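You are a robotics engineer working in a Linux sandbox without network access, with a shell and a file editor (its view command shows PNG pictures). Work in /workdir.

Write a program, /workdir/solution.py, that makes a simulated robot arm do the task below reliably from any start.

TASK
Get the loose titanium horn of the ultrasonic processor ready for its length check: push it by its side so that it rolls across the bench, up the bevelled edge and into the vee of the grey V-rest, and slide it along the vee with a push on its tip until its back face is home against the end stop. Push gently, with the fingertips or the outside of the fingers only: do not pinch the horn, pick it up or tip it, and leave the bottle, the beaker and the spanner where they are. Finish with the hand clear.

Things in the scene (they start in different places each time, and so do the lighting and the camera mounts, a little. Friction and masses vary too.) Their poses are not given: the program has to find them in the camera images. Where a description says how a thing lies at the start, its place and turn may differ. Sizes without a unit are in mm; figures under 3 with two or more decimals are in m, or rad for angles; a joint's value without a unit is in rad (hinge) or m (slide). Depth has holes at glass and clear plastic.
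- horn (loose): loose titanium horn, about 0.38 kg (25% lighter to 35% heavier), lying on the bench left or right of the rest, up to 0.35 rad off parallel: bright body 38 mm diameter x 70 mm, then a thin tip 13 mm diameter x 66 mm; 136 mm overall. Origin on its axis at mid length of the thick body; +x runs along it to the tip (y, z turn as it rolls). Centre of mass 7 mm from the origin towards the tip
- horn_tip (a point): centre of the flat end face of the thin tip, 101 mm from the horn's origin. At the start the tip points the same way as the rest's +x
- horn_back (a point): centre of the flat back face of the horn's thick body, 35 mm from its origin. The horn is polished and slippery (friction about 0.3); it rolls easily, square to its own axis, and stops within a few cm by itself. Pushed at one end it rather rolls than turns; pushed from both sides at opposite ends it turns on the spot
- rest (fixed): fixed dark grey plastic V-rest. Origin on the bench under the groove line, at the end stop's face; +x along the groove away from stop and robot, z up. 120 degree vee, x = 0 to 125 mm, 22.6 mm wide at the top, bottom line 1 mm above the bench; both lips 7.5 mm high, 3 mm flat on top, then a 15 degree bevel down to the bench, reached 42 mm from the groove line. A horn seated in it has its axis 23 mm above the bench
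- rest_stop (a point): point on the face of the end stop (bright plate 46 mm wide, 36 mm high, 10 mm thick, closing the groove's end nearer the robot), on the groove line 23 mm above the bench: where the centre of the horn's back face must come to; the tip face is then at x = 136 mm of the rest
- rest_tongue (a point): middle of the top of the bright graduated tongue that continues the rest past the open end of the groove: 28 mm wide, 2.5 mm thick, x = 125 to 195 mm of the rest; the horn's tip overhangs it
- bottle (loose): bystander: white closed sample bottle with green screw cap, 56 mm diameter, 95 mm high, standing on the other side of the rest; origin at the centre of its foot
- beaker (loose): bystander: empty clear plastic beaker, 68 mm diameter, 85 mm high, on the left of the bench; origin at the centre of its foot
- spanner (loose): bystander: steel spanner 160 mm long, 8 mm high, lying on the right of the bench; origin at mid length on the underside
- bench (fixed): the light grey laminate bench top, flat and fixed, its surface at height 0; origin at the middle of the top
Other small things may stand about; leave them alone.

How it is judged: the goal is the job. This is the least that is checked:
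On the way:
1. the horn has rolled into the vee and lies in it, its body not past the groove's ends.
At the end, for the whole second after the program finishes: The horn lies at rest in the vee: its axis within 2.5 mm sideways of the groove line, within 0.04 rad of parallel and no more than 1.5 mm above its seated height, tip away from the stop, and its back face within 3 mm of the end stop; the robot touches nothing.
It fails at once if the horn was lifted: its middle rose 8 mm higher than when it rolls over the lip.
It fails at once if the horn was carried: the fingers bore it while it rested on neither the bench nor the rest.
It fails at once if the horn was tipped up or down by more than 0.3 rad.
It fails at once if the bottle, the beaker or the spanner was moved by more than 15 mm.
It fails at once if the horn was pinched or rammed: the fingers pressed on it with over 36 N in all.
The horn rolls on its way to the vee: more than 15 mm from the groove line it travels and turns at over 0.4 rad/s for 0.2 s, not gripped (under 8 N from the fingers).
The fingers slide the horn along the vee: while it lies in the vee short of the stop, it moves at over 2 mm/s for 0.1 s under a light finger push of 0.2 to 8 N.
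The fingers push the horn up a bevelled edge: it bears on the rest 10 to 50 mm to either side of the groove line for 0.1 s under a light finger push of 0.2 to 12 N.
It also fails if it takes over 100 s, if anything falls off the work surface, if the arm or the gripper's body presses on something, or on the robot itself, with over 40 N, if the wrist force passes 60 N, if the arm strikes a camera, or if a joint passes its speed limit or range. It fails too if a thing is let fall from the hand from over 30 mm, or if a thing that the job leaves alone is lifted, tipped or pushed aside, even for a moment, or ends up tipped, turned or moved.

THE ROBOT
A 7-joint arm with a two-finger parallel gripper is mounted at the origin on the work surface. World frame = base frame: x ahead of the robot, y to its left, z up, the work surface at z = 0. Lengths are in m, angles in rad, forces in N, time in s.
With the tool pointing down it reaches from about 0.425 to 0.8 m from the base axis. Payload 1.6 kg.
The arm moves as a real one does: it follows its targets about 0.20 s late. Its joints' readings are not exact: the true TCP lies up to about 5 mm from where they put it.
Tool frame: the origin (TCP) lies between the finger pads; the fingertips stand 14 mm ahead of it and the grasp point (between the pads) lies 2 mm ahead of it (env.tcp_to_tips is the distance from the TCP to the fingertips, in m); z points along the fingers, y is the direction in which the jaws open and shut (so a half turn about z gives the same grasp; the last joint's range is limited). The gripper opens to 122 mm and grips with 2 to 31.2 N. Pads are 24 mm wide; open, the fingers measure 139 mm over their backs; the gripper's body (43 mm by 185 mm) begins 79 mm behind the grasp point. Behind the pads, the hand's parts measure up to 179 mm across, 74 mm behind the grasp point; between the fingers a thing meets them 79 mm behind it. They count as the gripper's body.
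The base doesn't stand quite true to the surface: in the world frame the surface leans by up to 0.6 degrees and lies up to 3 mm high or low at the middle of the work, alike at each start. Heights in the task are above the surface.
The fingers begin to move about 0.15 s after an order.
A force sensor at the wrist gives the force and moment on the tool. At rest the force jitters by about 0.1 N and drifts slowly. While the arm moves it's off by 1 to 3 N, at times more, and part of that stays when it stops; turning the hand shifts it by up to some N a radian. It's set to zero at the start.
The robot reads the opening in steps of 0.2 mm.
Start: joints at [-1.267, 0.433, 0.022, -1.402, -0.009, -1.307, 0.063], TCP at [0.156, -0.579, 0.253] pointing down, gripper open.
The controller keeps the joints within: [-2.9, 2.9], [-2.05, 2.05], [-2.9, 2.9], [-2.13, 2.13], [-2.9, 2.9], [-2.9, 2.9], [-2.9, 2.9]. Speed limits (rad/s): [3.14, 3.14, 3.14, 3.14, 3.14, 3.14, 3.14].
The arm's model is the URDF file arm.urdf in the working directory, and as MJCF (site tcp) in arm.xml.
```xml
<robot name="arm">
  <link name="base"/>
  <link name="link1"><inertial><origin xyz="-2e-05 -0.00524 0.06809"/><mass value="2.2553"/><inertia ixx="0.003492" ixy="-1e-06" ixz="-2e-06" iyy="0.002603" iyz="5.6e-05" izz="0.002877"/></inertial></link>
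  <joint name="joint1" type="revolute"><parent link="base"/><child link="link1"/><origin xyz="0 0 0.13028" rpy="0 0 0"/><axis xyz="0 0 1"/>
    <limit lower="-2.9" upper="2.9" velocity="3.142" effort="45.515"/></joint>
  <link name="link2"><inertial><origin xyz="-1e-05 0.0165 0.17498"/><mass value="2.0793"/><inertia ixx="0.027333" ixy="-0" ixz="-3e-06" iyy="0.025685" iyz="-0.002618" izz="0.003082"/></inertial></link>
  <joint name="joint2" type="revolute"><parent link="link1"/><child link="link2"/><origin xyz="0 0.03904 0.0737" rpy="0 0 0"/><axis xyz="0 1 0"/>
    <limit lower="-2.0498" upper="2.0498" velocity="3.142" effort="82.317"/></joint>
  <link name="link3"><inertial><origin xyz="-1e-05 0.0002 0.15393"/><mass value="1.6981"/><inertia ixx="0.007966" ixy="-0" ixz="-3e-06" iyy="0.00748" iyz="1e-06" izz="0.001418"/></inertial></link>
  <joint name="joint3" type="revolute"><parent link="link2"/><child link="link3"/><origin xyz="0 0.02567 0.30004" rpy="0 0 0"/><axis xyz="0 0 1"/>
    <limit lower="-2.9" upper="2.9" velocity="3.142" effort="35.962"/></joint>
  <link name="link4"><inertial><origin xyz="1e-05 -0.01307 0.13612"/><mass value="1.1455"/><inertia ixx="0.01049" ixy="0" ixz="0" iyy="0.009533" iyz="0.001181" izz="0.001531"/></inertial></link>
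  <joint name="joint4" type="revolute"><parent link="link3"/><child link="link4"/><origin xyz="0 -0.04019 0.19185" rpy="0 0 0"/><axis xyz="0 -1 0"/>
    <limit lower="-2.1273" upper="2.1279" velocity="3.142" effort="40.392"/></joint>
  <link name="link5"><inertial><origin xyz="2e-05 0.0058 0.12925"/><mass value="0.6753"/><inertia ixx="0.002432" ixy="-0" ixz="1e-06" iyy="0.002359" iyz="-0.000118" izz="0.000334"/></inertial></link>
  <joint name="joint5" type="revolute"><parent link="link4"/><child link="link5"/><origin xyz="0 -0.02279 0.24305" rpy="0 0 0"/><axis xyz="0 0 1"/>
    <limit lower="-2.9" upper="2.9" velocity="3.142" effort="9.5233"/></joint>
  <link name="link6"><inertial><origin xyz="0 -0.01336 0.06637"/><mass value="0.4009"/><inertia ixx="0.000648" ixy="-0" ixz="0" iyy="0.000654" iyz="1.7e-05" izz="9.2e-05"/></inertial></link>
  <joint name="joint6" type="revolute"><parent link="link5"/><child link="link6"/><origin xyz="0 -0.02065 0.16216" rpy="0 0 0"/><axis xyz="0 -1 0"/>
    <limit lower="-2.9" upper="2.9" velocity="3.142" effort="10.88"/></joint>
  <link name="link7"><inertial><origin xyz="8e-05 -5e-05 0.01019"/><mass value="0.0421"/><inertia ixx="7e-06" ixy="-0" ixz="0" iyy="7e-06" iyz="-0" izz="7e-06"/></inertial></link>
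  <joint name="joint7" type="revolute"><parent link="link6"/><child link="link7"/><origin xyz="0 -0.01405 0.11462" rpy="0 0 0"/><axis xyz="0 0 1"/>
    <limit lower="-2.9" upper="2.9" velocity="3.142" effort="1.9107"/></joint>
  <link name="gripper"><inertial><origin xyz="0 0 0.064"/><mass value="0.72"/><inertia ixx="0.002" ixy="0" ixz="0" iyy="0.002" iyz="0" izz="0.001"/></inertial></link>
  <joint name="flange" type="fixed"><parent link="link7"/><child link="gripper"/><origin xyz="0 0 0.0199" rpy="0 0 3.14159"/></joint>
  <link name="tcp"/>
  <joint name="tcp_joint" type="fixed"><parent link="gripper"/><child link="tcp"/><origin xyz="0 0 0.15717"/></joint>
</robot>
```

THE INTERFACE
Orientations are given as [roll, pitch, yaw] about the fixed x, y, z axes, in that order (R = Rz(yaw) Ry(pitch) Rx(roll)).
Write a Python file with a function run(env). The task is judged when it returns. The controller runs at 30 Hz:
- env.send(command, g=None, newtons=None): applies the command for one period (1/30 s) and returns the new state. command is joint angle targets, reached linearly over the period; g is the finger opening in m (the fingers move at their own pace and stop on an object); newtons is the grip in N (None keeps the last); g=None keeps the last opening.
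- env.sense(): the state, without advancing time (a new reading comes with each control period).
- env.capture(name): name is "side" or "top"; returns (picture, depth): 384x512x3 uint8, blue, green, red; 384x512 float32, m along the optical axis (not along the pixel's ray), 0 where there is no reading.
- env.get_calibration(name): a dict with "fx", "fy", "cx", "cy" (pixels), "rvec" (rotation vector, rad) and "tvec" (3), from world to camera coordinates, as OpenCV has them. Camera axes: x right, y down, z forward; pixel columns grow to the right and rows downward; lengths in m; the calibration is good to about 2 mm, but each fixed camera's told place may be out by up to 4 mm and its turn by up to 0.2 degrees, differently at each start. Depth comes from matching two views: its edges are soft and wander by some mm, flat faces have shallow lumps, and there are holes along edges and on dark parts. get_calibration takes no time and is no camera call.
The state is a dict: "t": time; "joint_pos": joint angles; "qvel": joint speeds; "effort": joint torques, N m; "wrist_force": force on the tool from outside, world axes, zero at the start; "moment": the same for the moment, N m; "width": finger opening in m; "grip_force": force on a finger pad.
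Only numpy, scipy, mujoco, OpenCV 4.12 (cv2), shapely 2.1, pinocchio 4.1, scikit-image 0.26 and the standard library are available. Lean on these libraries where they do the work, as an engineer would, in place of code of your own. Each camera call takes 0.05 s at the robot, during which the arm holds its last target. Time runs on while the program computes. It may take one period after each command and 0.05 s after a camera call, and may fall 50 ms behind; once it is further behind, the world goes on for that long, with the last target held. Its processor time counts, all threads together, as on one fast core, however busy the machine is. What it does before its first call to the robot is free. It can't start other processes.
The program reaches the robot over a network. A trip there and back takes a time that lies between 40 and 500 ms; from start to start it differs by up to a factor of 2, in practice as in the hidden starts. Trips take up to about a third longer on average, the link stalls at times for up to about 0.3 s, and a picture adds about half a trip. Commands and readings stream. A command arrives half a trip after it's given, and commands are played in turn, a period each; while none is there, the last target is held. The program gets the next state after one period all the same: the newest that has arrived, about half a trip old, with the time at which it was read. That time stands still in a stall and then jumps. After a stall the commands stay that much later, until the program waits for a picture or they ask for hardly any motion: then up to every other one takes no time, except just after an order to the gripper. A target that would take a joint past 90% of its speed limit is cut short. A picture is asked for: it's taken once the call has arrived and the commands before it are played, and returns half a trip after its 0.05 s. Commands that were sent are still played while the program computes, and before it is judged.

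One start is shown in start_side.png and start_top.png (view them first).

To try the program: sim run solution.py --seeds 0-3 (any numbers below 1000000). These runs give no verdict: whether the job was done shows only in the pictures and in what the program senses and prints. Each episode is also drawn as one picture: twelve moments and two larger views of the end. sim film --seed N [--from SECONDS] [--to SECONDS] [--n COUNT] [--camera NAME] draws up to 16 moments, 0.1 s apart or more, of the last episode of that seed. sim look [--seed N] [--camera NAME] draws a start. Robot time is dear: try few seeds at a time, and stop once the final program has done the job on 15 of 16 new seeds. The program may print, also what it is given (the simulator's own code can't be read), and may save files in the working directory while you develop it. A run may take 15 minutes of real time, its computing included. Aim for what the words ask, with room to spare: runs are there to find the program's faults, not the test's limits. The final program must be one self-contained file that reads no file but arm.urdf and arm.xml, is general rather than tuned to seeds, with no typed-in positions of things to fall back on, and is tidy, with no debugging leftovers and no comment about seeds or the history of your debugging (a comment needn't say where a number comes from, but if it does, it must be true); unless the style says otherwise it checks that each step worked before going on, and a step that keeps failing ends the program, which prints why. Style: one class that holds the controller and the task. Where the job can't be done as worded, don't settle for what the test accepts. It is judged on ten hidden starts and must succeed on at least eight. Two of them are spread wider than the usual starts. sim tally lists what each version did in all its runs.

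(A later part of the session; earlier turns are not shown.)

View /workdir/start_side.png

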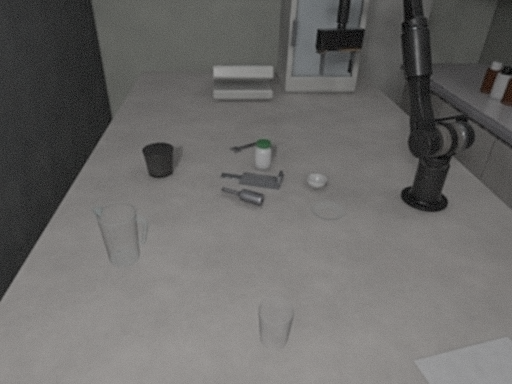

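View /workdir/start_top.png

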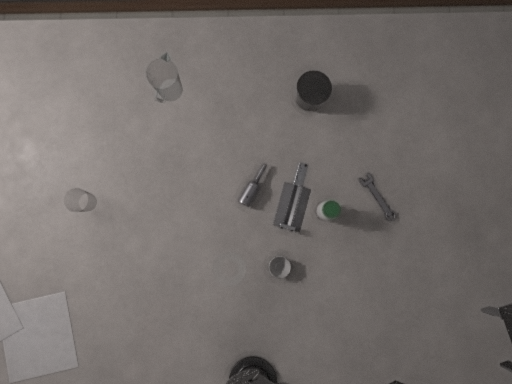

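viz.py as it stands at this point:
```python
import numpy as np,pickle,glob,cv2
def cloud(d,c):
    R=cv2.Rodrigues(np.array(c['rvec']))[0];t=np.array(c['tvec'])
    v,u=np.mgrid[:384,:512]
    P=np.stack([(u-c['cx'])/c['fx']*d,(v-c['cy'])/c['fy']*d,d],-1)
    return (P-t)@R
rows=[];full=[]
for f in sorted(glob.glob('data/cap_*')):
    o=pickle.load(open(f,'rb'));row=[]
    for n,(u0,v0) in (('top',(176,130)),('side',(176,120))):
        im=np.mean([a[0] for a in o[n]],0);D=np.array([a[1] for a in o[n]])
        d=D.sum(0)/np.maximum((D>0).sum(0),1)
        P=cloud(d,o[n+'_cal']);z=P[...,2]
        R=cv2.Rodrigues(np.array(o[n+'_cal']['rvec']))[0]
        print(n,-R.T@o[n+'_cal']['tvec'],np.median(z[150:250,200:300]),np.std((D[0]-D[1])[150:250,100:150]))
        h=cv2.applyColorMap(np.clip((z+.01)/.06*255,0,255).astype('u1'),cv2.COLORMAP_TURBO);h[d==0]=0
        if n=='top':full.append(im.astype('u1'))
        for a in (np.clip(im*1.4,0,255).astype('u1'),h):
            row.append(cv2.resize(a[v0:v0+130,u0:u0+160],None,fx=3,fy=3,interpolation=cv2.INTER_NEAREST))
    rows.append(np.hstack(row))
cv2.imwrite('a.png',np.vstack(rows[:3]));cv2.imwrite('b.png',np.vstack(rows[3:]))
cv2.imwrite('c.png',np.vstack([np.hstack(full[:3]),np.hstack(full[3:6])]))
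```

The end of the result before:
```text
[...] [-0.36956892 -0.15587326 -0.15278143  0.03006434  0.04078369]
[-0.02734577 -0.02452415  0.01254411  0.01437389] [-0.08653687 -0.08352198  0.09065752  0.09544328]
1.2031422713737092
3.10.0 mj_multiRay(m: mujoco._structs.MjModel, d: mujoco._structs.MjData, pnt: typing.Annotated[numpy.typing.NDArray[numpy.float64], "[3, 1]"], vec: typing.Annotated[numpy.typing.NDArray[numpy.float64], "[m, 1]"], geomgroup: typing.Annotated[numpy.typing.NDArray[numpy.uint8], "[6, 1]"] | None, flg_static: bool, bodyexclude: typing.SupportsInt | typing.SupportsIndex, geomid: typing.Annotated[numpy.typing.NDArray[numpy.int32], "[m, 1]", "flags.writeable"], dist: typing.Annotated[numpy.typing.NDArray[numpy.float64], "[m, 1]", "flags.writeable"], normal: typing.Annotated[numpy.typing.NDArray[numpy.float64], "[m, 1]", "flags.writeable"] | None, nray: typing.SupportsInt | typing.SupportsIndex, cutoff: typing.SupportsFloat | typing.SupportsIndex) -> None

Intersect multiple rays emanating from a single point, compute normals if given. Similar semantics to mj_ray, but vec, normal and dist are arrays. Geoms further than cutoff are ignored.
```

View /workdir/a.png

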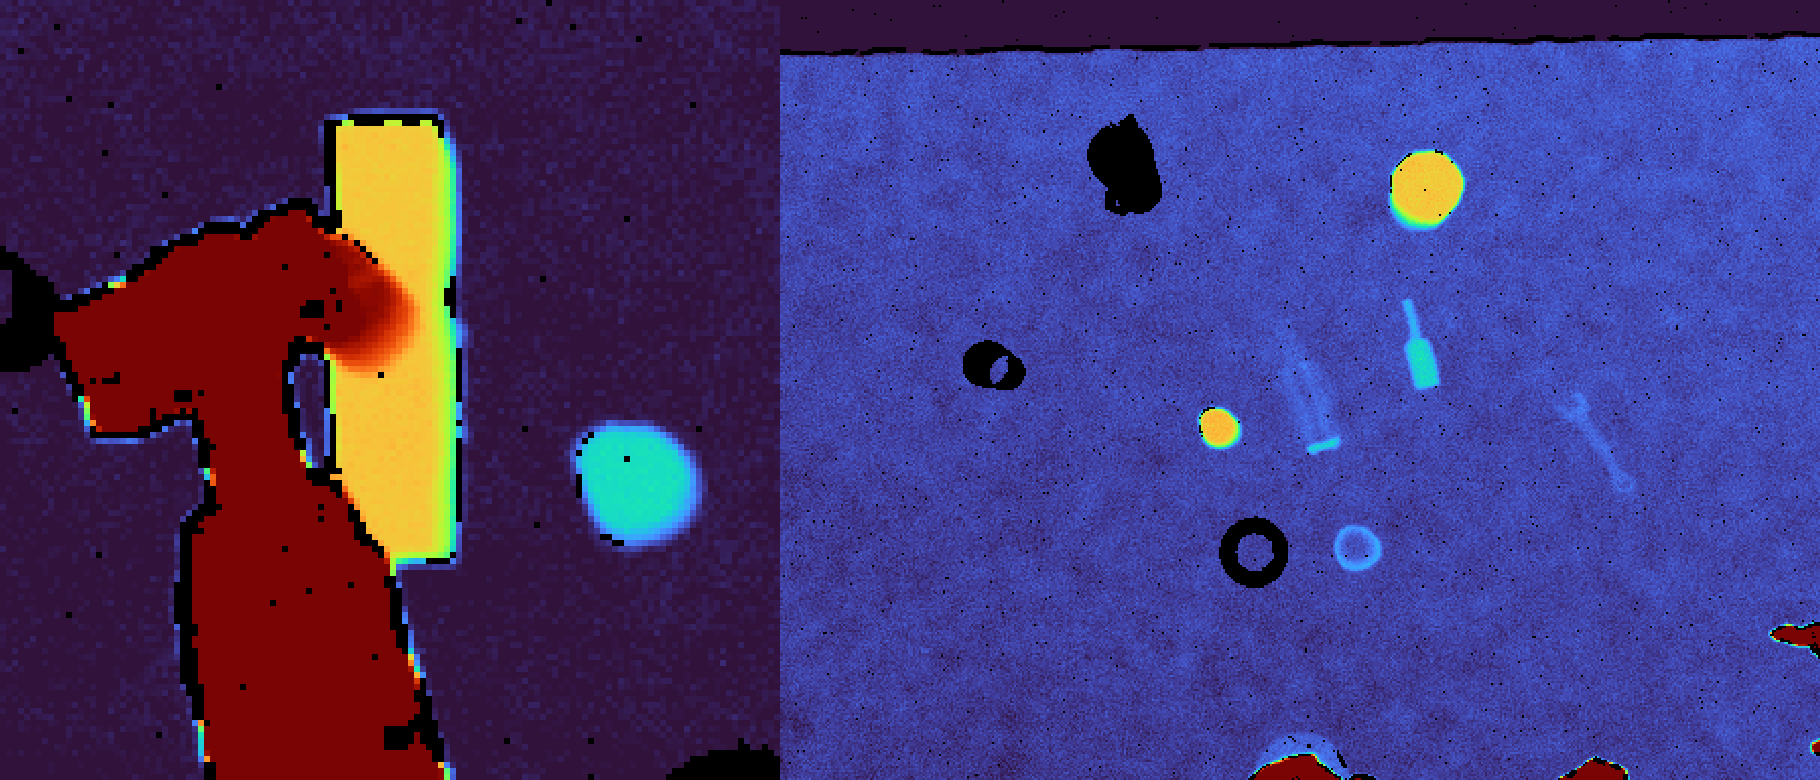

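```bash
cd /workdir; cat > p.py <<'E'
import numpy as np,pickle,glob,cv2,mujoco,time
from scipy.optimize import least_squares
from scipy.spatial.transform import Rotation
def bar(sec,x0,x1): return ' '.join(f'{x} {y} {z}' for x in (x0,x1) for y,z in sec)
half=[(0,-.002),(0,.001),(.0113,.0075),(.0143,.0075),(.042,0),(.042,-.002)]
XML=f'''<mujoco><asset><mesh name="l" vertex="{bar(half,-.01,.125)}"/><mesh name="r" vertex="{bar([(-y,z) for y,z in half],-.01,.125)}"/></asset><worldbody><geom type="plane" size="0 0 1"/>
<body name="rest" mocap="true"><geom type="mesh" mesh="l" group="1"/><geom type="mesh" mesh="r" group="1"/>
<geom type="box" size=".005 .023 .018" pos="-.005 0 .018" group="1"/><geom type="box" size=".035 .014 .00125" pos=".16 0 .00125" group="1"/></body>
<body name="horn" mocap="true"><geom type="cylinder" size=".019" fromto="-.035 0 0 .035 0 0" group="2"/><geom type="cylinder" size=".0065" fromto=".035 0 0 .101 0 0" group="2"/></body>
</worldbody></mujoco>'''
m=mujoco.MjModel.from_xml_string(XML);d=mujoco.MjData(m)
def put(i,x,y,a,z=0):
    d.mocap_pos[i]=x,y,z;d.mocap_quat[i]=np.cos(a/2),0,0,np.sin(a/2);mujoco.mj_kinematics(m,d)
def cast(eye,rays,g):
    n=rays.size//3;dist=np.zeros(n);gid=np.zeros(n,np.int32);G=np.zeros(6,np.uint8);G[[0,g]]=1
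    mujoco.mj_multiRay(m,d,eye,rays.ravel(),G,True,-1,gid,dist,None,n,1e3)
    return (eye[2]+dist.reshape(rays.shape[:2])*rays[...,2]).astype('f4')
tiles=[]
for f in sorted(glob.glob('data/cap_*')):
    o=pickle.load(open(f,'rb'));c=o['top_cal'];D=np.array([a[1] for a in o['top'][:2]]);dep=D.sum(0)/np.maximum((D>0).sum(0),1)
    R=cv2.Rodrigues(np.array(c['rvec']))[0];eye=-R.T@c['tvec']
    def rays(u,v): return np.stack([(u-c['cx'])/c['fx'],(v-c['cy'])/c['fy'],np.ones_like(u,float)],-1)@R
    v,u=np.mgrid[:384,:512];P=eye+rays(u,v)*dep[...,None]
    Q=P[(dep>0)&(abs(P[...,0]-.6)<.3)&(abs(P[...,1])<.4)&(abs(P[...,2])<.02)][::5]
    A=np.c_[Q[:,:2],np.ones(len(Q))];k=least_squares(lambda k:A@k-Q[:,2],[0,0,0],loss='cauchy',f_scale=.002).x
    T=Rotation.align_vectors([[0,0,1]],[[-k[0],-k[1],1]])[0].as_matrix();eye=T@(eye-[0,0,k[2]]);R=R@T.T
    P=eye+rays(u,v)*dep[...,None];H=P[...,2]
    def proj(p):
        q=(np.asarray(p)-eye)@R.T;return q[...,:2]/q[...,2:]*c['fx']+[c['cx'],c['cy']]
    cell=.004;gx,gy=np.meshgrid(np.arange(.25,.95,cell),np.arange(-.55,.55,cell),indexing='ij')
    res={}
    for i,name in enumerate(('rest','horn')):
        t0=time.process_time();z0=[0,.019][i]
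        uv=proj(np.dstack([gx,gy,gx*0+[.015,.03][i]])).astype('f4');M=cv2.remap(np.where(dep>0,H,0).astype('f4'),uv,None,cv2.INTER_LINEAR)
        best=[];n=52;tx,ty=np.mgrid[-n:n+1,-n:n+1]*cell
        for a in np.arange(-1,1.01,.1):
            put(i,0,0,a,z0);t=cv2.GaussianBlur(cast(np.array([0,0,20.]),np.dstack([tx,ty,tx*0-20]),i+1),(0,0),.8)
            mask=cv2.dilate((t>.001).astype('u1'),np.ones((5,5))).astype('f4')
            s=cv2.matchTemplate(np.pad(M,n),t,cv2.TM_SQDIFF,mask=mask)/(t**2).sum();j=np.unravel_index(s.argmin(),s.shape);best.append((s[j],gx[j],gy[j],a))
        b=min(best);t1=time.process_time()
        box=np.array([[x,y] for x in ([-.025,.205],[-.05,.115])[i] for y in np.array([-1,1])*(.055,.033)[i]])
        def rot(a):return np.array([[np.cos(a),-np.sin(a)],[np.sin(a),np.cos(a)]])
        cs=proj(np.c_[box@rot(b[3]).T+b[1:3],[z0]*4]);u0,v0=cs.min(0).astype(int);u1,v1=cs.max(0).astype(int)+1
        mk=np.zeros((384,512),'u1');cv2.fillConvexPoly(mk,cs[[0,1,3,2]].astype('i4'),1);mk=((mk>0)&(dep>0))[v0:v1,u0:u1]
        vv,uu=np.mgrid[v0*2:v1*2,u0*2:u1*2]/2-.25;rr=rays(uu,vv)
        def r(p):
            put(i,*p[:3],z0);h=cv2.resize(cv2.GaussianBlur(cast(eye,rr,i+1),(0,0),2*p[4]),None,fx=.5,fy=.5,interpolation=cv2.INTER_AREA)
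            return (h+p[3]-H[v0:v1,u0:u1])[mk]
        st=np.array([.001,.001,.015,.001,.1])
        def J(p):return np.array([(r(p+e)-r(p-e))/(2*e.sum()) for e in np.diag(st)]).T
        s=least_squares(r,[*b[1:],0,1],J,loss='soft_l1',f_scale=.002,x_scale=st,max_nfev=8)
        res[name]=s.x;print(name,np.round(b,3),s.x.round(4),np.std(s.fun).round(4),round(t1-t0,2),round(time.process_time()-t1,2))
    a,h=res['rest'],res['horn'];print('   rel',((h[:2]-a[:2])@rot(a[2])).round(3),round(h[2]-a[2],3))
    im=np.clip(np.mean([x[0] for x in o['top']],0)*1.5,0,255).astype('u1');cen=proj([*((a[:2]+h[:2])/2+[.03,0]),0]).astype(int)-53
    im=cv2.resize(im[cen[1]:cen[1]+106,cen[0]:cen[0]+106],None,fx=6,fy=6,interpolation=cv2.INTER_CUBIC)
    for p,(x0,x1,w,z) in [(a,(-.01,.125,.042,0)),(a,(.125,.195,.014,.0025)),(a,(-.01,0,.023,.036)),(h,(-.035,.035,.019,.019)),(h,(.035,.101,.0065,.019))]:
        q=np.array([[x0,-w],[x0,w],[x1,w],[x1,-w]])@rot(p[2]).T+p[:2]
        cv2.polylines(im,[((proj(np.c_[q,[z]*4])-cen+.5)*6).astype('i4')],True,(0,0,255))
    tiles.append(im)
cv2.imwrite('a.png',np.vstack([np.hstack(tiles[:3]),np.hstack(tiles[3:6])]))
E
OMP_NUM_THREADS=1 python3 p.py
```

View /workdir/a.png

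```text
rest [ 0.168  0.51  -0.118 -0.3  ] [ 0.5075 -0.1189 -0.2444  0.      0.9037] 0.002 0.15 0.33
horn [ 0.056  0.534 -0.254 -0.6  ] [ 5.332e-01 -2.562e-01 -5.570e-01 -7.000e-04  9.037e-01] 0.0034 0.14 0.05
   rel [ 0.058 -0.127] -0.313
rest [ 0.159  0.418 -0.134  0.1  ] [ 0.4173 -0.1316  0.0482  0.      0.8521] 0.0022 0.15 0.19
horn [ 0.051  0.494 -0.298 -0.2  ] [ 4.948e-01 -2.992e-01 -1.798e-01 -2.000e-04  8.770e-01] 0.0036 0.14 0.05
   rel [ 0.069 -0.171] -0.228
rest [ 0.141  0.474 -0.034  0.3  ] [ 4.711e-01 -3.290e-02  2.729e-01  5.000e-04  8.293e-01] 0.002 0.14 0.25
horn [ 0.039  0.582 -0.182  0.2  ] [ 5.839e-01 -1.837e-01  2.080e-01  2.000e-04  8.793e-01] 0.0035 0.14 0.05
   rel [ 0.068 -0.176] -0.065
rest [ 0.096  0.454  0.094 -0.3  ] [ 4.534e-01  9.310e-02 -2.900e-01 -2.000e-04  9.576e-01] 0.0021 0.15 0.24
horn [ 0.064  0.486 -0.026 -0.1  ] [ 4.868e-01 -2.770e-02 -1.275e-01  5.000e-04  8.981e-01] 0.0037 0.17 0.03
   rel [ 0.067 -0.106] 0.163
rest [ 0.15   0.538 -0.082 -0.2  ] [ 5.368e-01 -8.220e-02 -1.430e-01  2.000e-04  8.551e-01] 0.002 0.16 0.28
horn [ 0.062  0.606  0.038 -0.4  ] [ 0.6055  0.0392 -0.4446 -0.      0.9182] 0.0034 0.14 0.06
   rel [0.051 0.13 ] -0.302
rest [ 0.099  0.494 -0.002 -0.3  ] [ 4.930e-01 -9.000e-04 -2.701e-01 -3.000e-04  7.859e-01] 0.002 0.16 0.24
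horn [ 0.058  0.53  -0.15  -0.5  ] [ 5.331e-01 -1.528e-01 -4.800e-01  2.000e-04  8.988e-01] 0.0028 0.14 0.04
   rel [ 0.079 -0.136] -0.21
```

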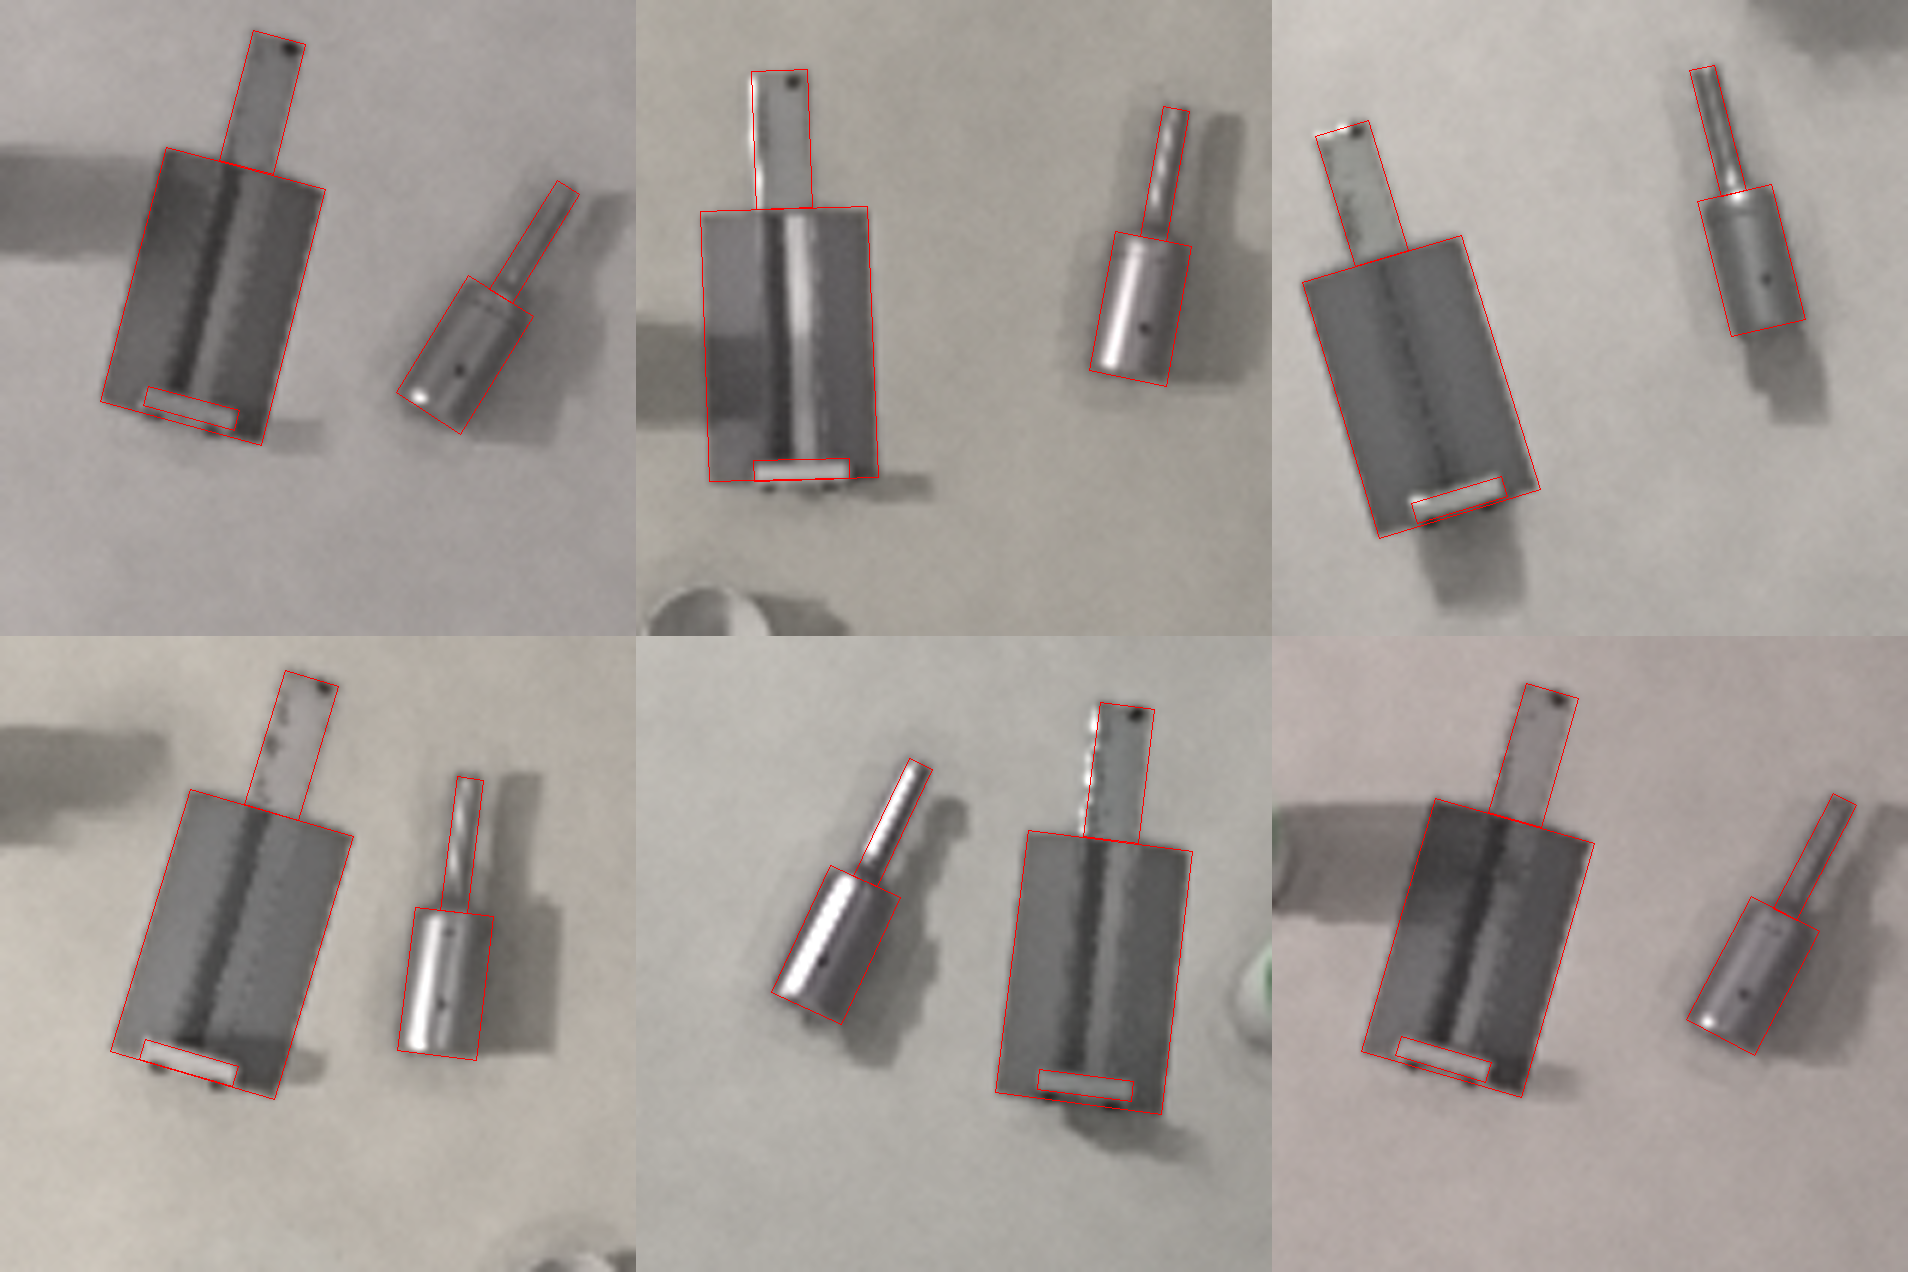

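```bash
cd /workdir; cat > solution.py <<'E'
"""Roll the titanium horn into the V-rest and slide it home against the end stop.

The rest, the horn and the robot's own hand are located by fitting ray-cast models to the
top camera's depth. The program then looks and acts in turn until the horn is home: it lines
the horn up with the groove, rolls it in with the edges of two fingers, and pushes on its tip
with the back of a finger until the wrist feels the stop.

Poses are arrays (x, y, z, yaw) in the bench frame, whose plane z = 0 is the bench top.
A hand pose gives the middle of the fingertips and the direction in which the jaws open.
"""
from pathlib import Path

import cv2
import mujoco
import numpy as np
import shapely
from scipy import ndimage
from scipy.optimize import least_squares
from scipy.spatial.transform import Rotation

RATE = 30.0

# Sizes, m. Lengths along the horn count from its origin.
BODY_R, BODY_HALF, TIP_R, TIP_END = 0.019, 0.035, 0.0065, 0.101
GROOVE_LENGTH, SEATED_Z = 0.125, 0.023
FINGER_WIDTH, FINGER_THICK = 0.024, 0.0085
HAND_TOP = 0.15717                 # from the TCP back to the flange

# Working heights of the fingertips and gaps, m.
TRAVEL_Z = 0.13                    # above the bottle and the beaker
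PUSH_Z = 0.014                     # below the horn's axis, above the lips and the spanner
STANDOFF = 0.013                   # from finger to horn on the way down
TURN_OPENING, ROLL_OPENING = 0.09, 0.036

# The horn is rolled in when it is this nearly parallel and its origin is in this range.
PARALLEL = 0.05
ENTRY_X = (0.047, 0.083)

STOP_FORCE, ABORT_FORCE = 4.5, 25.0
MAX_ACTIONS, LAST_START = 9, 82.0

SCENE = """
<mujoco>
  <asset>
    <mesh name="left" vertex="{bevel}"/>
    <mesh name="right" vertex="{bevel}" scale="1 -1 1"/>
  </asset>
  <worldbody>
    <geom type="plane" size="0 0 1"/>
    <body name="rest" mocap="true">
      <geom group="1" type="mesh" mesh="left"/>
      <geom group="1" type="mesh" mesh="right"/>
      <geom group="1" type="box" size=".005 .023 .018" pos="-.005 0 .018"/>
      <geom group="1" type="box" size=".035 .014 .00125" pos=".16 0 .00125"/>
    </body>
    <body name="horn" mocap="true">
      <geom group="2" type="cylinder" size=".019" fromto="-.035 0 0 .035 0 0"/>
      <geom group="2" type="cylinder" size=".0065" fromto=".035 0 0 .101 0 0"/>
    </body>
    <body name="hand" mocap="true">
      <geom group="3" type="box" size=".0925 .0215 .04" pos="0 0 -.04"/>
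    </body>
  </worldbody>
</mujoco>
""".format(bevel=" ".join(
    f"{x} {y} {z}" for x in (-0.01, GROOVE_LENGTH)
    for y, z in ((0, -.002), (0, .001), (.0113, .0075), (.0143, .0075), (.042, 0), (.042, -.002))))
REST, HORN, HAND = 0, 1, 2
# Around each model, the rectangle (x from, x to, half width) whose pixels are fitted.
FIT_WINDOW = {REST: (-0.025, 0.205, 0.055), HORN: (-0.05, 0.115, 0.033), HAND: (-0.115, 0.115, 0.045)}


def compose(frame, x=0.0, y=0.0, yaw=0.0, z=None):
    """The pose at (x, y, yaw) in `frame`, at height z (by default the frame's own)."""
    c, s = np.cos(frame[3]), np.sin(frame[3])
    return np.array([frame[0] + c * x - s * y, frame[1] + s * x + c * y,
                     frame[2] if z is None else z, frame[3] + yaw])


def relative(frame, pose):
    """(x, y, yaw) of `pose` in `frame`."""
    c, s = np.cos(frame[3]), np.sin(frame[3])
    dx, dy = pose[:2] - frame[:2]
    return c * dx + s * dy, c * dy - s * dx, pose[3] - frame[3]


def rectangle(frame, x0, x1, half_width):
    """The corners, in 3D, of a level rectangle along the x axis of `frame`."""
    return np.array([compose(frame, x, y)[:3] for x, y in
                     ((x0, -half_width), (x1, -half_width), (x1, half_width), (x0, half_width))])


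class HornTask:
    """The arm's controller, the perception and the task."""

    class Failure(Exception):
        """A step that cannot be done; the message says why."""

    def __init__(self, env):
        self.arm = mujoco.MjModel.from_xml_path(str(Path("arm.xml")))
        self.arm_data = mujoco.MjData(self.arm)
        self.scene = mujoco.MjModel.from_xml_string(SCENE)
        self.scene_data = mujoco.MjData(self.scene)
        self.cell = 0.004
        self.templates = {REST: self.make_templates(REST, 0.0), HORN: self.make_templates(HORN, BODY_R)}

        self.env = env
        self.state = env.sense()
        self.q = np.array(self.state["joint_pos"], float)
        self.opening = None
        self.camera = env.get_calibration("top")
        self.camera_rot = cv2.Rodrigues(np.asarray(self.camera["rvec"], float))[0]
        self.eye = -self.camera_rot.T @ np.asarray(self.camera["tvec"], float)
        self.bench_rot, self.bench_origin = np.eye(3), np.zeros(3)
        self.hand = self.rest = self.horn = self.obstacles = None

    # ------------------------------------------------------------------ arm

    def forward(self, q):
        """TCP position and rotation in the world frame."""
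        self.arm_data.qpos[:] = q
        mujoco.mj_kinematics(self.arm, self.arm_data)
        site = self.arm_data.site("tcp")
        return site.xpos.copy(), site.xmat.reshape(3, 3).copy()

    def hand_pose(self, q):
        position, rot = self.forward(q)
        tips = self.bench_rot.T @ (position + rot[:, 2] * self.env.tcp_to_tips - self.bench_origin)
        return np.append(tips, np.arctan2(rot[1, 1], rot[0, 1]))

    def inverse(self, pose, q):
        """Joints near q that hold the hand at `pose`, pointing down. Joint 3 stays as it is."""
        c, s = np.cos(pose[3]), np.sin(pose[3])
        goal_rot = self.bench_rot @ np.array([[s, c, 0], [-c, s, 0], [0, 0, -1]]) @ np.diag([1, 1, 1])
        goal_rot[:, 0] = np.cross(goal_rot[:, 1], goal_rot[:, 2])
        goal = self.bench_origin + self.bench_rot @ (pose[:3] + [0, 0, self.env.tcp_to_tips])
        q, jac = q.copy(), np.zeros((6, 7))
        for _ in range(30):
            position, rot = self.forward(q)
            error = np.append(goal - position, Rotation.from_matrix(goal_rot @ rot.T).as_rotvec())
            if np.abs(error).max() < 1e-5:
                if np.all(np.abs(q) < self.arm.jnt_range[:, 1] - 0.01):
                    return q
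                break
            mujoco.mj_comPos(self.arm, self.arm_data)
            mujoco.mj_jacSite(self.arm, self.arm_data, jac[:3], jac[3:], 0)
            jac[:, 2] = 0
            q += jac.T @ np.linalg.solve(jac @ jac.T + 1e-6 * np.eye(6), error)
        raise self.Failure(f"the hand cannot reach {pose.round(3)}")

    def step(self):
        self.state = self.env.send(self.q, self.opening)

    def settle(self):
        """Hold until the readings show the arm at its target, for 2 s at most."""
        target = self.forward(self.q)[0]
        for _ in range(int(2 * RATE)):
            self.step()
            if np.linalg.norm(self.forward(self.state["joint_pos"])[0] - target) < 0.001:
                return

    def resting_force(self):
        self.settle()
        samples = []
        for _ in range(6):
            self.step()
            samples.append(self.state["wrist_force"])
        return np.mean(samples, axis=0)

    def follow(self, path, seconds, ramp=0.3, until=None):
        """Run along path(0..1) with ramped speed. Returns whether `until()` ended it early."""
        ticks = (np.arange(int(np.ceil((max(seconds, ramp) + ramp) * RATE))) + 0.5) / RATE
        speeds = np.minimum(np.minimum(ticks, ticks[::-1]), ramp)
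        force_before = np.array(self.state["wrist_force"])
        for share in np.cumsum(speeds) / speeds.sum():
            pose = path(share)
            self.q, self.hand = self.inverse(pose, self.q), pose
            self.step()
            if np.linalg.norm(self.state["wrist_force"] - force_before) > ABORT_FORCE:
                raise self.Failure("the hand ran into something")
            if until is not None and until():
                return True
        return False

    def move(self, goal, speed, ramp=0.3, turn_rate=0.5, until=None):
        """Move the hand in a straight line."""
        start, change = self.hand, goal - self.hand
        seconds = max(np.linalg.norm(change[:3]) / speed, abs(change[3]) / turn_rate)
        return self.follow(lambda share: start + share * change, seconds, ramp, until)

    def shifted(self, x=0.0, y=0.0, yaw=0.0, z=None):
        return compose(self.hand, x, y, yaw, z)

    def travel(self, goal):
        """Swing round the base to the point above `goal`, at travel height."""
        def polar(pose):
            return np.array([np.hypot(pose[0], pose[1]), np.arctan2(pose[1], pose[0]), pose[2], pose[3]])

        def path(share):
            radius, azimuth, z, yaw = start + share * change
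            return np.array([radius * np.cos(azimuth), radius * np.sin(azimuth), z, yaw])

        goal = compose(goal, z=TRAVEL_Z)
        start = polar(self.hand)
        change = polar(goal) - start
        seconds = max(np.linalg.norm(goal[:3] - self.hand[:3]) / 0.35, abs(change[3] - change[1]) / 1.5)
        self.follow(path, seconds, ramp=0.45)

    def rise(self):
        if self.hand[2] < TRAVEL_Z - 0.001:
            self.move(self.shifted(z=TRAVEL_Z), 0.22, ramp=0.4)

    def wrist_flip(self, *poses):
        """The least number of half turns, in rad, that keeps joint 7 in range at all `poses`."""
        azimuth = np.arctan2(self.hand[1], self.hand[0])
        joint7 = np.array([self.q[6] + np.arctan2(p[1], p[0]) - azimuth - (p[3] - self.hand[3]) for p in poses])
        flips = [f for f in np.pi * np.arange(-3, 4) if np.abs(joint7 - f).max() < 2.7]
        if not flips:
            raise self.Failure("the wrist cannot turn far enough")
        return np.array([0, 0, 0, min(flips, key=lambda f: abs(joint7[0] - f - self.q[6]))])

    def lower_fingers(self, start, end, opening):
        """Bring the fingers down at `start` for a stroke to `end`. Returns the wrist flip used."""
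        for side in (-1, 1):
            faces = side * opening / 2, side * (opening / 2 + FINGER_THICK)
            finger = shapely.Polygon(rectangle(start, *faces, FINGER_WIDTH / 2)[:, :2])
            if shapely.contains_xy(finger, self.obstacles).any():
                raise self.Failure("something stands where a finger has to go")
        flip = self.wrist_flip(start, end)
        self.opening = opening
        self.travel(start + flip)
        self.move(compose(start + flip, z=start[2] + 0.03), 0.2)
        self.move(start + flip, 0.07, ramp=0.25)
        self.settle()
        if abs(self.state["width"] - opening) > 0.003:
            raise self.Failure("the fingers did not reach their opening")
        return flip

    def feel(self, goal, speed, zero, force):
        """Creep towards `goal` until the way is barred with `force`. Returns whether it was."""
        direction = self.bench_rot @ (goal - self.hand)[:3]
        direction /= np.linalg.norm(direction)
        recent = []

        def barred():
            recent.append((zero - self.state["wrist_force"]) @ direction)
            return len(recent) >= 3 and min(recent[-3:]) > force

        return self.move(goal, speed, ramp=0.1, until=barred)

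    # ------------------------------------------------------------------ perception

    def rays(self, u, v):
        """Bench-frame rays through pixels, scaled to unit depth."""
        c = self.camera
        return np.dstack([(u - c["cx"]) / c["fx"], (v - c["cy"]) / c["fy"], np.ones(u.shape)]) @ self.camera_rot

    def project(self, points):
        c = self.camera
        local = (points - self.eye) @ self.camera_rot.T
        return local[..., :2] / local[..., 2:] * [c["fx"], c["fy"]] + [c["cx"], c["cy"]]

    def capture(self, frames):
        """Mean depth of some top-camera frames; NaN where there is no reading."""
        depths = np.array([self.env.capture("top")[1] for _ in range(frames)])
        count = (depths > 0).sum(axis=0)
        return np.where(count > 0, depths.sum(axis=0) / np.maximum(count, 1), np.nan)

    def points(self, depth):
        v, u = np.indices(depth.shape)
        return self.eye + self.rays(u, v) * depth[..., None]

    def render(self, body, pose, eye, rays, beside=()):
        """Heights at which `rays` meet the bench, `body` at `pose` and the bodies `beside` it."""
        self.scene_data.mocap_pos[body] = pose[:3]
        self.scene_data.mocap_quat[body] = np.cos(pose[3] / 2), 0, 0, np.sin(pose[3] / 2)
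        mujoco.mj_kinematics(self.scene, self.scene_data)
        groups = np.zeros(6, np.uint8)
        groups[[0, body + 1, *(other + 1 for other in beside)]] = 1
        count = rays.size // 3
        distance = np.zeros(count)
        mujoco.mj_multiRay(self.scene, self.scene_data, eye, rays.ravel(), groups, True, -1,
                           np.zeros(count, np.int32), distance, None, count, 1e3)
        return (eye[2] + distance.reshape(rays.shape[:2]) * rays[..., 2]).astype(np.float32)

    def make_templates(self, body, z):
        """(yaw, height map, mask) of a body seen from straight above, for a range of yaws."""
        x, y = np.mgrid[-52:53, -52:53] * self.cell
        eye, rays = np.array([0, 0, 20.0]), np.dstack([x, y, np.full(x.shape, -20.0)])
        templates = []
        for yaw in np.arange(-1.2, 1.21, 0.1):
            heights = cv2.GaussianBlur(self.render(body, [0, 0, z, yaw], eye, rays), (0, 0), 0.8)
            mask = cv2.dilate((heights > 0.001).astype(np.float32), np.ones((5, 5)))
            templates.append((yaw, heights, mask))
        return templates

    def search(self, body, heights, z):
        """Rough pose of a body anywhere within reach, and its mismatch (1 for bare bench)."""
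        x, y = np.mgrid[0.25:0.9:self.cell, -0.55:0.55:self.cell]
        pixels = self.project(np.dstack([x, y, np.full(x.shape, z + 0.012)])).astype(np.float32)
        plan = cv2.remap(np.nan_to_num(heights).clip(0, 0.1).astype(np.float32), pixels, None, cv2.INTER_LINEAR)
        found = []
        for yaw, template, mask in self.templates[body]:
            padded = np.pad(plan, len(template) // 2)
            mismatch = cv2.matchTemplate(padded, template, cv2.TM_SQDIFF, mask=mask) / np.sum(template ** 2)
            best = np.unravel_index(mismatch.argmin(), mismatch.shape)
            found.append((np.array([x[best], y[best], z, yaw]), mismatch[best]))
        return min(found, key=lambda item: item[1])

    def fit(self, body, guess, heights, ceiling, floor=-np.inf, beside=()):
        """Refine a pose against measured heights. Returns it with the mean misfit.

        Whatever is higher than `ceiling` hides the body; what is lower than `floor` is background.
        """
        corners = self.project(rectangle(guess, *FIT_WINDOW[body])).round().astype(np.int32)
        used = cv2.fillConvexPoly(np.zeros(heights.shape, np.uint8), corners, 1) > 0
        used &= np.isfinite(heights) & ~ndimage.binary_dilation(heights > ceiling, iterations=3)
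        if used.sum() < 300:
            return guess, np.inf
        rows, cols = ndimage.find_objects(used.astype(int))[0]
        rows, cols = (slice(max(s.start - 3, 0), min(s.stop + 3, n)) for s, n in zip((rows, cols), used.shape))
        used = used[rows, cols]
        measured = np.maximum(heights[rows, cols][used], floor)
        v, u = np.mgrid[2 * rows.start:2 * rows.stop, 2 * cols.start:2 * cols.stop] / 2 - 0.25
        rays = self.rays(u, v)

        def residual(pose):
            soft = cv2.GaussianBlur(self.render(body, pose, self.eye, rays, beside), (0, 0), 1.8)
            model = cv2.resize(soft, None, fx=0.5, fy=0.5, interpolation=cv2.INTER_AREA)
            return np.maximum(model[used], floor) - measured

        steps = np.array([0.001, 0.001, 0.001, 0.015])

        def jacobian(pose):
            return np.array([(residual(pose + d) - residual(pose - d)) / (2 * d.sum()) for d in np.diag(steps)]).T

        result = least_squares(residual, guess, jacobian, loss="soft_l1", f_scale=0.003, x_scale=steps,
                               ftol=1e-3, max_nfev=15)
        return result.x, np.abs(result.fun).mean()

    def find_bench(self, depth):
        """Fit the bench's plane and express the camera in the bench frame."""
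        points = self.points(depth)[::2, ::2].reshape(-1, 3)
        points = points[np.all(np.abs(points - [0.6, 0, 0]) < [0.3, 0.4, 0.03], axis=1)]
        if len(points) < 1000:
            raise self.Failure("the bench is not in view")
        design = np.c_[points[:, :2], np.ones(len(points))]
        plane = least_squares(lambda k: design @ k - points[:, 2], np.zeros(3), lambda k: design,
                              loss="cauchy", f_scale=0.002).x
        self.bench_rot = Rotation.align_vectors([[-plane[0], -plane[1], 1]], [[0, 0, 1]])[0].as_matrix()
        self.bench_origin = np.array([0, 0, plane[2]])
        self.eye = self.bench_rot.T @ (self.eye - self.bench_origin)
        self.camera_rot = self.camera_rot @ self.bench_rot

    def find_rest(self, heights):
        guess, mismatch = self.search(REST, heights, 0.0)
        self.rest, misfit = self.fit(REST, guess, heights, ceiling=0.045)
        if mismatch > 0.6 or misfit > 0.004:
            raise self.Failure("the rest was not found")

    def find_horn(self, heights):
        """Update the horn's pose. Returns whether it was seen."""
        v, u = np.indices(heights.shape)
        rest = cv2.dilate(self.render(REST, self.rest, self.eye, self.rays(u, v)), np.ones((3, 3)))
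        guess, mismatch = self.search(HORN, np.where(heights - rest > 0.008, heights, 0), BODY_R)
        pose, misfit = self.fit(HORN, guess, heights, ceiling=0.06, beside=[REST])
        print('   horn fit', mismatch, misfit)  # DEV
        if mismatch > 0.5 or misfit > 0.005:
            return False
        self.horn = pose
        return True

    def find_obstacles(self, depth):
        """Keep the places of things that reach above the fingertips, the horn apart."""
        points = self.points(depth)
        tall = ndimage.binary_opening(points[..., 2] > PUSH_Z, np.ones((3, 3))) & (points[..., 2] < 0.2)
        v, u = np.nonzero(ndimage.binary_opening(np.isnan(depth), np.ones((4, 4))))
        rays = self.rays(u[None], v[None])[0]
        clear_things = self.eye + rays * (0.03 - self.eye[2]) / rays[:, 2:]
        places = np.vstack([points[tall], clear_things])[:, :2]
        horn = shapely.Polygon(rectangle(self.horn, *FIT_WINDOW[HORN])[:, :2])
        self.obstacles = places[~shapely.contains_xy(horn, places)]

    def survey(self):
        depth = self.capture(3)
        self.find_bench(depth)
        heights = self.points(depth)[..., 2]
        self.hand = self.hand_pose(self.q)
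        self.find_rest(heights)
        if not self.find_horn(heights):
            raise self.Failure("the horn was not found")
        self.find_obstacles(depth)

    def calibrate_hand(self):
        """Show the hand to the camera above the work and remove the offset between the two."""
        spot = compose((self.horn + self.rest) / 2, 0.03)
        for turn in (0.0, 0.5, -0.5):
            spot[3] = np.arctan2(spot[1], spot[0]) + np.pi / 2 + turn
            self.travel(spot + self.wrist_flip(spot))
            self.settle()
            heights = self.points(self.capture(2))[..., 2]
            self.step()
            expected = self.hand_pose(self.state["joint_pos"]) + [0, 0, self.env.tcp_to_tips + HAND_TOP, 0]
            seen, misfit = self.fit(HAND, expected, heights, ceiling=expected[2] + 0.02, floor=expected[2] - 0.06)
            offset = (seen - expected)[:3]
            print('   hand fit', offset * 1e3, (seen - expected)[3], misfit, self.state['t'])  # DEV
            if misfit < 0.006 and np.abs(offset).max() < 0.018:
                self.bench_origin -= self.bench_rot @ offset
                self.hand = self.hand + np.append(offset, 0)
                return
        raise self.Failure("the camera did not find the hand")

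    def look(self, near):
        """Take the hand out of the view of the horn, which is expected `near` a pose, and find it."""
        self.rise()
        side = np.copysign(1, near[1] - self.eye[1])
        for distance in (0.17, 0.28):
            azimuth = np.arctan2(near[1] + side * distance, near[0])
            radius = np.clip(np.hypot(near[0], near[1] + side * distance), 0.5, 0.7)
            turn = np.clip(self.q[6], -2.4, 2.4) - self.q[6]
            yaw = self.hand[3] + azimuth - np.arctan2(self.hand[1], self.hand[0]) - turn
            self.travel(np.array([radius * np.cos(azimuth), radius * np.sin(azimuth), 0, yaw]))
            if self.find_horn(self.points(self.capture(2))[..., 2]):
                self.step()
                return
        raise self.Failure("the horn was lost from view")

    # ------------------------------------------------------------------ actions

    def shift_along(self, distance):
        """Slide the horn along its own axis on the bench, with the back of a finger on one end."""
        way = np.sign(distance)
        touch = (-BODY_HALF if way > 0 else TIP_END) - way * FINGER_THICK
        start = compose(self.horn, touch - way * STANDOFF, z=PUSH_Z)
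        end = compose(self.horn, touch + distance, z=PUSH_Z)
        flip = self.lower_fingers(start, end, 0.0)
        self.move(end + flip, 0.02)
        self.move(compose(end, -way * 0.008) + flip, 0.03)
        self.look(self.horn)

    def turn(self, angle):
        """Turn the horn on the spot, one fingertip at its back and the other across at its tip."""
        way = np.sign(angle)
        # With the jaws at this slant to the axis, a corner of each fingertip just touches the horn.
        slant = (np.arctan2(FINGER_WIDTH, TURN_OPENING)
                 + np.arcsin((BODY_R + TIP_R) / np.hypot(FINGER_WIDTH, TURN_OPENING)))

        def straddle(turned, slack):
            horn = compose(self.horn, yaw=turned)
            return compose(horn, 0.029, way * (BODY_R - TIP_R) / 2, -way * (slant + slack), PUSH_Z)

        flip = self.lower_fingers(straddle(0, 0.3), straddle(angle, 0), TURN_OPENING)
        self.move(straddle(0, 0.03) + flip, 0.02, turn_rate=0.4)
        self.follow(lambda share: straddle(share * angle, 0.03 * (1 - share)) + flip, abs(angle) / 0.2 + 0.3)
        self.settle()
        print('   turn end', relative(self.rest, compose(self.horn, yaw=angle)), self.state['wrist_force'])  # DEV
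        self.move(straddle(angle, 0.2) + flip, 0.02)
        self.look(self.horn)

    def roll_in(self):
        """Roll the horn over the bevel into the vee with the edges of both fingers."""
        x, y, skew = relative(self.rest, self.horn)
        side = np.sign(y)
        reach = side * (BODY_R + FINGER_WIDTH / 2)

        def behind(horn_y):
            return compose(self.rest, x + (y - horn_y) * np.tan(skew), horn_y + reach, z=PUSH_Z)

        # Past the lip the horn drops in by itself, so the fingers stop just short of it seated.
        start, lip, end = behind(y + side * STANDOFF), behind(side * 0.02), behind(side * 0.002)
        flip = self.lower_fingers(start, end, ROLL_OPENING)
        self.move(lip + flip, 0.025, ramp=0.6)
        self.move(end + flip, 0.012)
        self.settle()
        self.move(behind(side * 0.012) + flip, 0.03)
        self.look(compose(self.rest, x))

    def slide_home(self):
        """Push the tip with the back of a finger until the stop is felt. Returns whether it was."""
        x = relative(self.rest, self.horn)[0]

        def at_tip(horn_x):
            return compose(self.rest, horn_x + TIP_END + FINGER_THICK, z=PUSH_Z + 0.001)

        flip = self.lower_fingers(at_tip(x + STANDOFF), at_tip(BODY_HALF), 0.0)
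        zero = self.resting_force()
        felt = (self.feel(at_tip(BODY_HALF + 0.007) + flip, 0.012, zero, 2 * STOP_FORCE)
                or self.feel(at_tip(BODY_HALF - 0.009) + flip, 0.003, zero, STOP_FORCE))
        print('   felt', felt, 1e3 * (relative(self.rest, self.hand_pose(self.state['joint_pos']))[0] - BODY_HALF - TIP_END - FINGER_THICK), self.state['wrist_force'] - zero)  # DEV
        self.move(compose(self.hand - flip, 0.012) + flip, 0.02)
        self.look(compose(self.rest, BODY_HALF))
        return felt

    def work(self):
        """Look and act in turn until the horn is home."""
        self.survey()
        self.calibrate_hand()
        felt_stop = False
        for done in range(MAX_ACTIONS + 1):
            x, y, skew = relative(self.rest, self.horn)
            gap = x - BODY_HALF
            seated = abs(y) < 0.004 and abs(skew) < PARALLEL and self.horn[2] < SEATED_Z + 0.003
            print(f"{self.state['t']:5.1f} s: horn {1e3 * gap:.1f} mm from the stop, {1e3 * y:.1f} mm from the "
                  f"groove line, {1e3 * self.horn[2]:.1f} mm high, {skew:.3f} rad off parallel")
            if seated and felt_stop and gap < 0.0025:
                return
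            if done == MAX_ACTIONS or self.state["t"] > LAST_START:
                break
            felt_stop = False
            if seated:
                felt_stop = self.slide_home()
            elif abs(y) > 0.05 and not ENTRY_X[0] < x < ENTRY_X[1]:
                self.shift_along(np.mean(ENTRY_X) - x)
            elif abs(skew) >= PARALLEL:
                self.turn(-skew)
            else:
                self.roll_in()
        raise self.Failure("the horn is not home and there is no time for another try")

    def run(self):
        try:
            self.work()
            print("Done: the horn lies in the vee against the stop.")
        except self.Failure as failure:
            print(f"Stopped: {failure}.")
            if self.hand is not None:
                self.rise()


def run(env):
    HornTask(env).run()
E
cat > dev.py <<'E'
# builds dbg.py = solution + logging hooks
import sys
src=open('solution.py').read()
src+='''
import pickle,time
_H=HornTask
class HornTask(_H):
    log=None
    def step(self):
        super().step()
        if self.log is None:self.log=[]
        if self.rest is not None:
            p=self.hand_pose(self.state['joint_pos'])
            self.log.append([self.state['t'],*relative(self.rest,p)[:2],p[2],*relative(self.rest,self.hand)[:2],self.hand[2],*self.state['wrist_force']])
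    def capture(self,n):
        o=[self.env.capture('top') for _ in range(n)]
        depths=np.array([a[1] for a in o]);count=(depths>0).sum(0)
        D=np.where(count>0,depths.sum(0)/np.maximum(count,1),np.nan)
        self.caps=getattr(self,'caps',[])+[(o[0][0],D.astype('f4'),self.hand)]
        return D
    def run(self):
        try: super().run()
        finally: pickle.dump(dict(log=np.array(self.log),caps=self.caps,rest=self.rest,horn=self.horn,eye=self.eye,rot=self.camera_rot,cam=self.camera),open('data/run_%.3f_%.3f.pkl'%tuple(self.rest[:2]),'wb'));print('rest',self.rest)
'''
if len(sys.argv)>1: src+=open(sys.argv[1]).read()
open('dbg.py','w').write(src)
E
cat > touch.py <<'E'
_H2=HornTask
class HornTask(_H2):
    def calibrate_hand(self):
        super().calibrate_hand()
        p=compose(self.rest,.17,z=.016);f=self.lower_fingers(p,p,0.0);z=self.resting_force()
        r=self.feel(compose(p+f,z=-.006),.004,z,2.5)
        print('TOUCH tongue (2.5 expected)',r,self.hand_pose(self.state['joint_pos'])[2]*1e3)
        self.rise()
E
cat > off.py <<'E'
import pickle,glob,numpy as np,solution,time
class Env:
    tcp_to_tips=.014
    def __init__(s,o):s.o=o;s.i=0
    def sense(s):return s.o['s']
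    def get_calibration(s,n):return s.o[n+'_cal']
    def capture(s,n):s.i+=1;return s.o[n][s.i%4]
for f in sorted(glob.glob('data/cap_*')):
    T=solution.HornTask(Env(pickle.load(open(f,'rb'))));t=time.process_time();T.survey()
    print(T.rest.round(4),T.horn.round(4),len(T.obstacles),time.process_time()-t,np.abs(T.inverse(T.hand,T.q)-T.q).max())
E
OMP_NUM_THREADS=1 python3 off.py
```

```text
   horn fit 0.06745787 0.0019801267244285033
[ 5.069e-01 -1.184e-01 -1.000e-04 -2.511e-01] [ 0.533  -0.2565  0.0179 -0.557 ] 4396 0.8733227710000001 0.01855938187780115
   horn fit 0.05352906 0.001964193370140602
[ 4.170e-01 -1.313e-01 -1.000e-04  4.940e-02] [ 0.4949 -0.2989  0.0189 -0.1921] 4405 0.863921935 0.02004674668947759
   horn fit 0.03951977 0.0019008432315861462
[ 0.4706 -0.0329  0.0006  0.2721] [ 0.5835 -0.1832  0.0193  0.2041] 4361 0.7443405210000003 0.011950763762974326
   horn fit 0.06552285 0.001920807541006421
[ 4.533e-01  9.310e-02 -4.000e-04 -2.880e-01] [ 0.4865 -0.0276  0.0204 -0.1282] 4700 0.7532966190000003 0.015187425392839682
   horn fit 0.067464575 0.0018917517821791963
[ 5.364e-01 -8.250e-02  3.000e-04 -1.385e-01] [ 0.6056  0.0397  0.0191 -0.4518] 4500 0.8277457659999996 0.01619762774781175
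   horn fit 0.05164633 0.001590480849520844
[ 4.934e-01 -2.000e-04 -6.000e-04 -2.791e-01] [ 0.5328 -0.1523  0.0196 -0.4868] 4374 0.9170562470000005 0.017153242644069477
```

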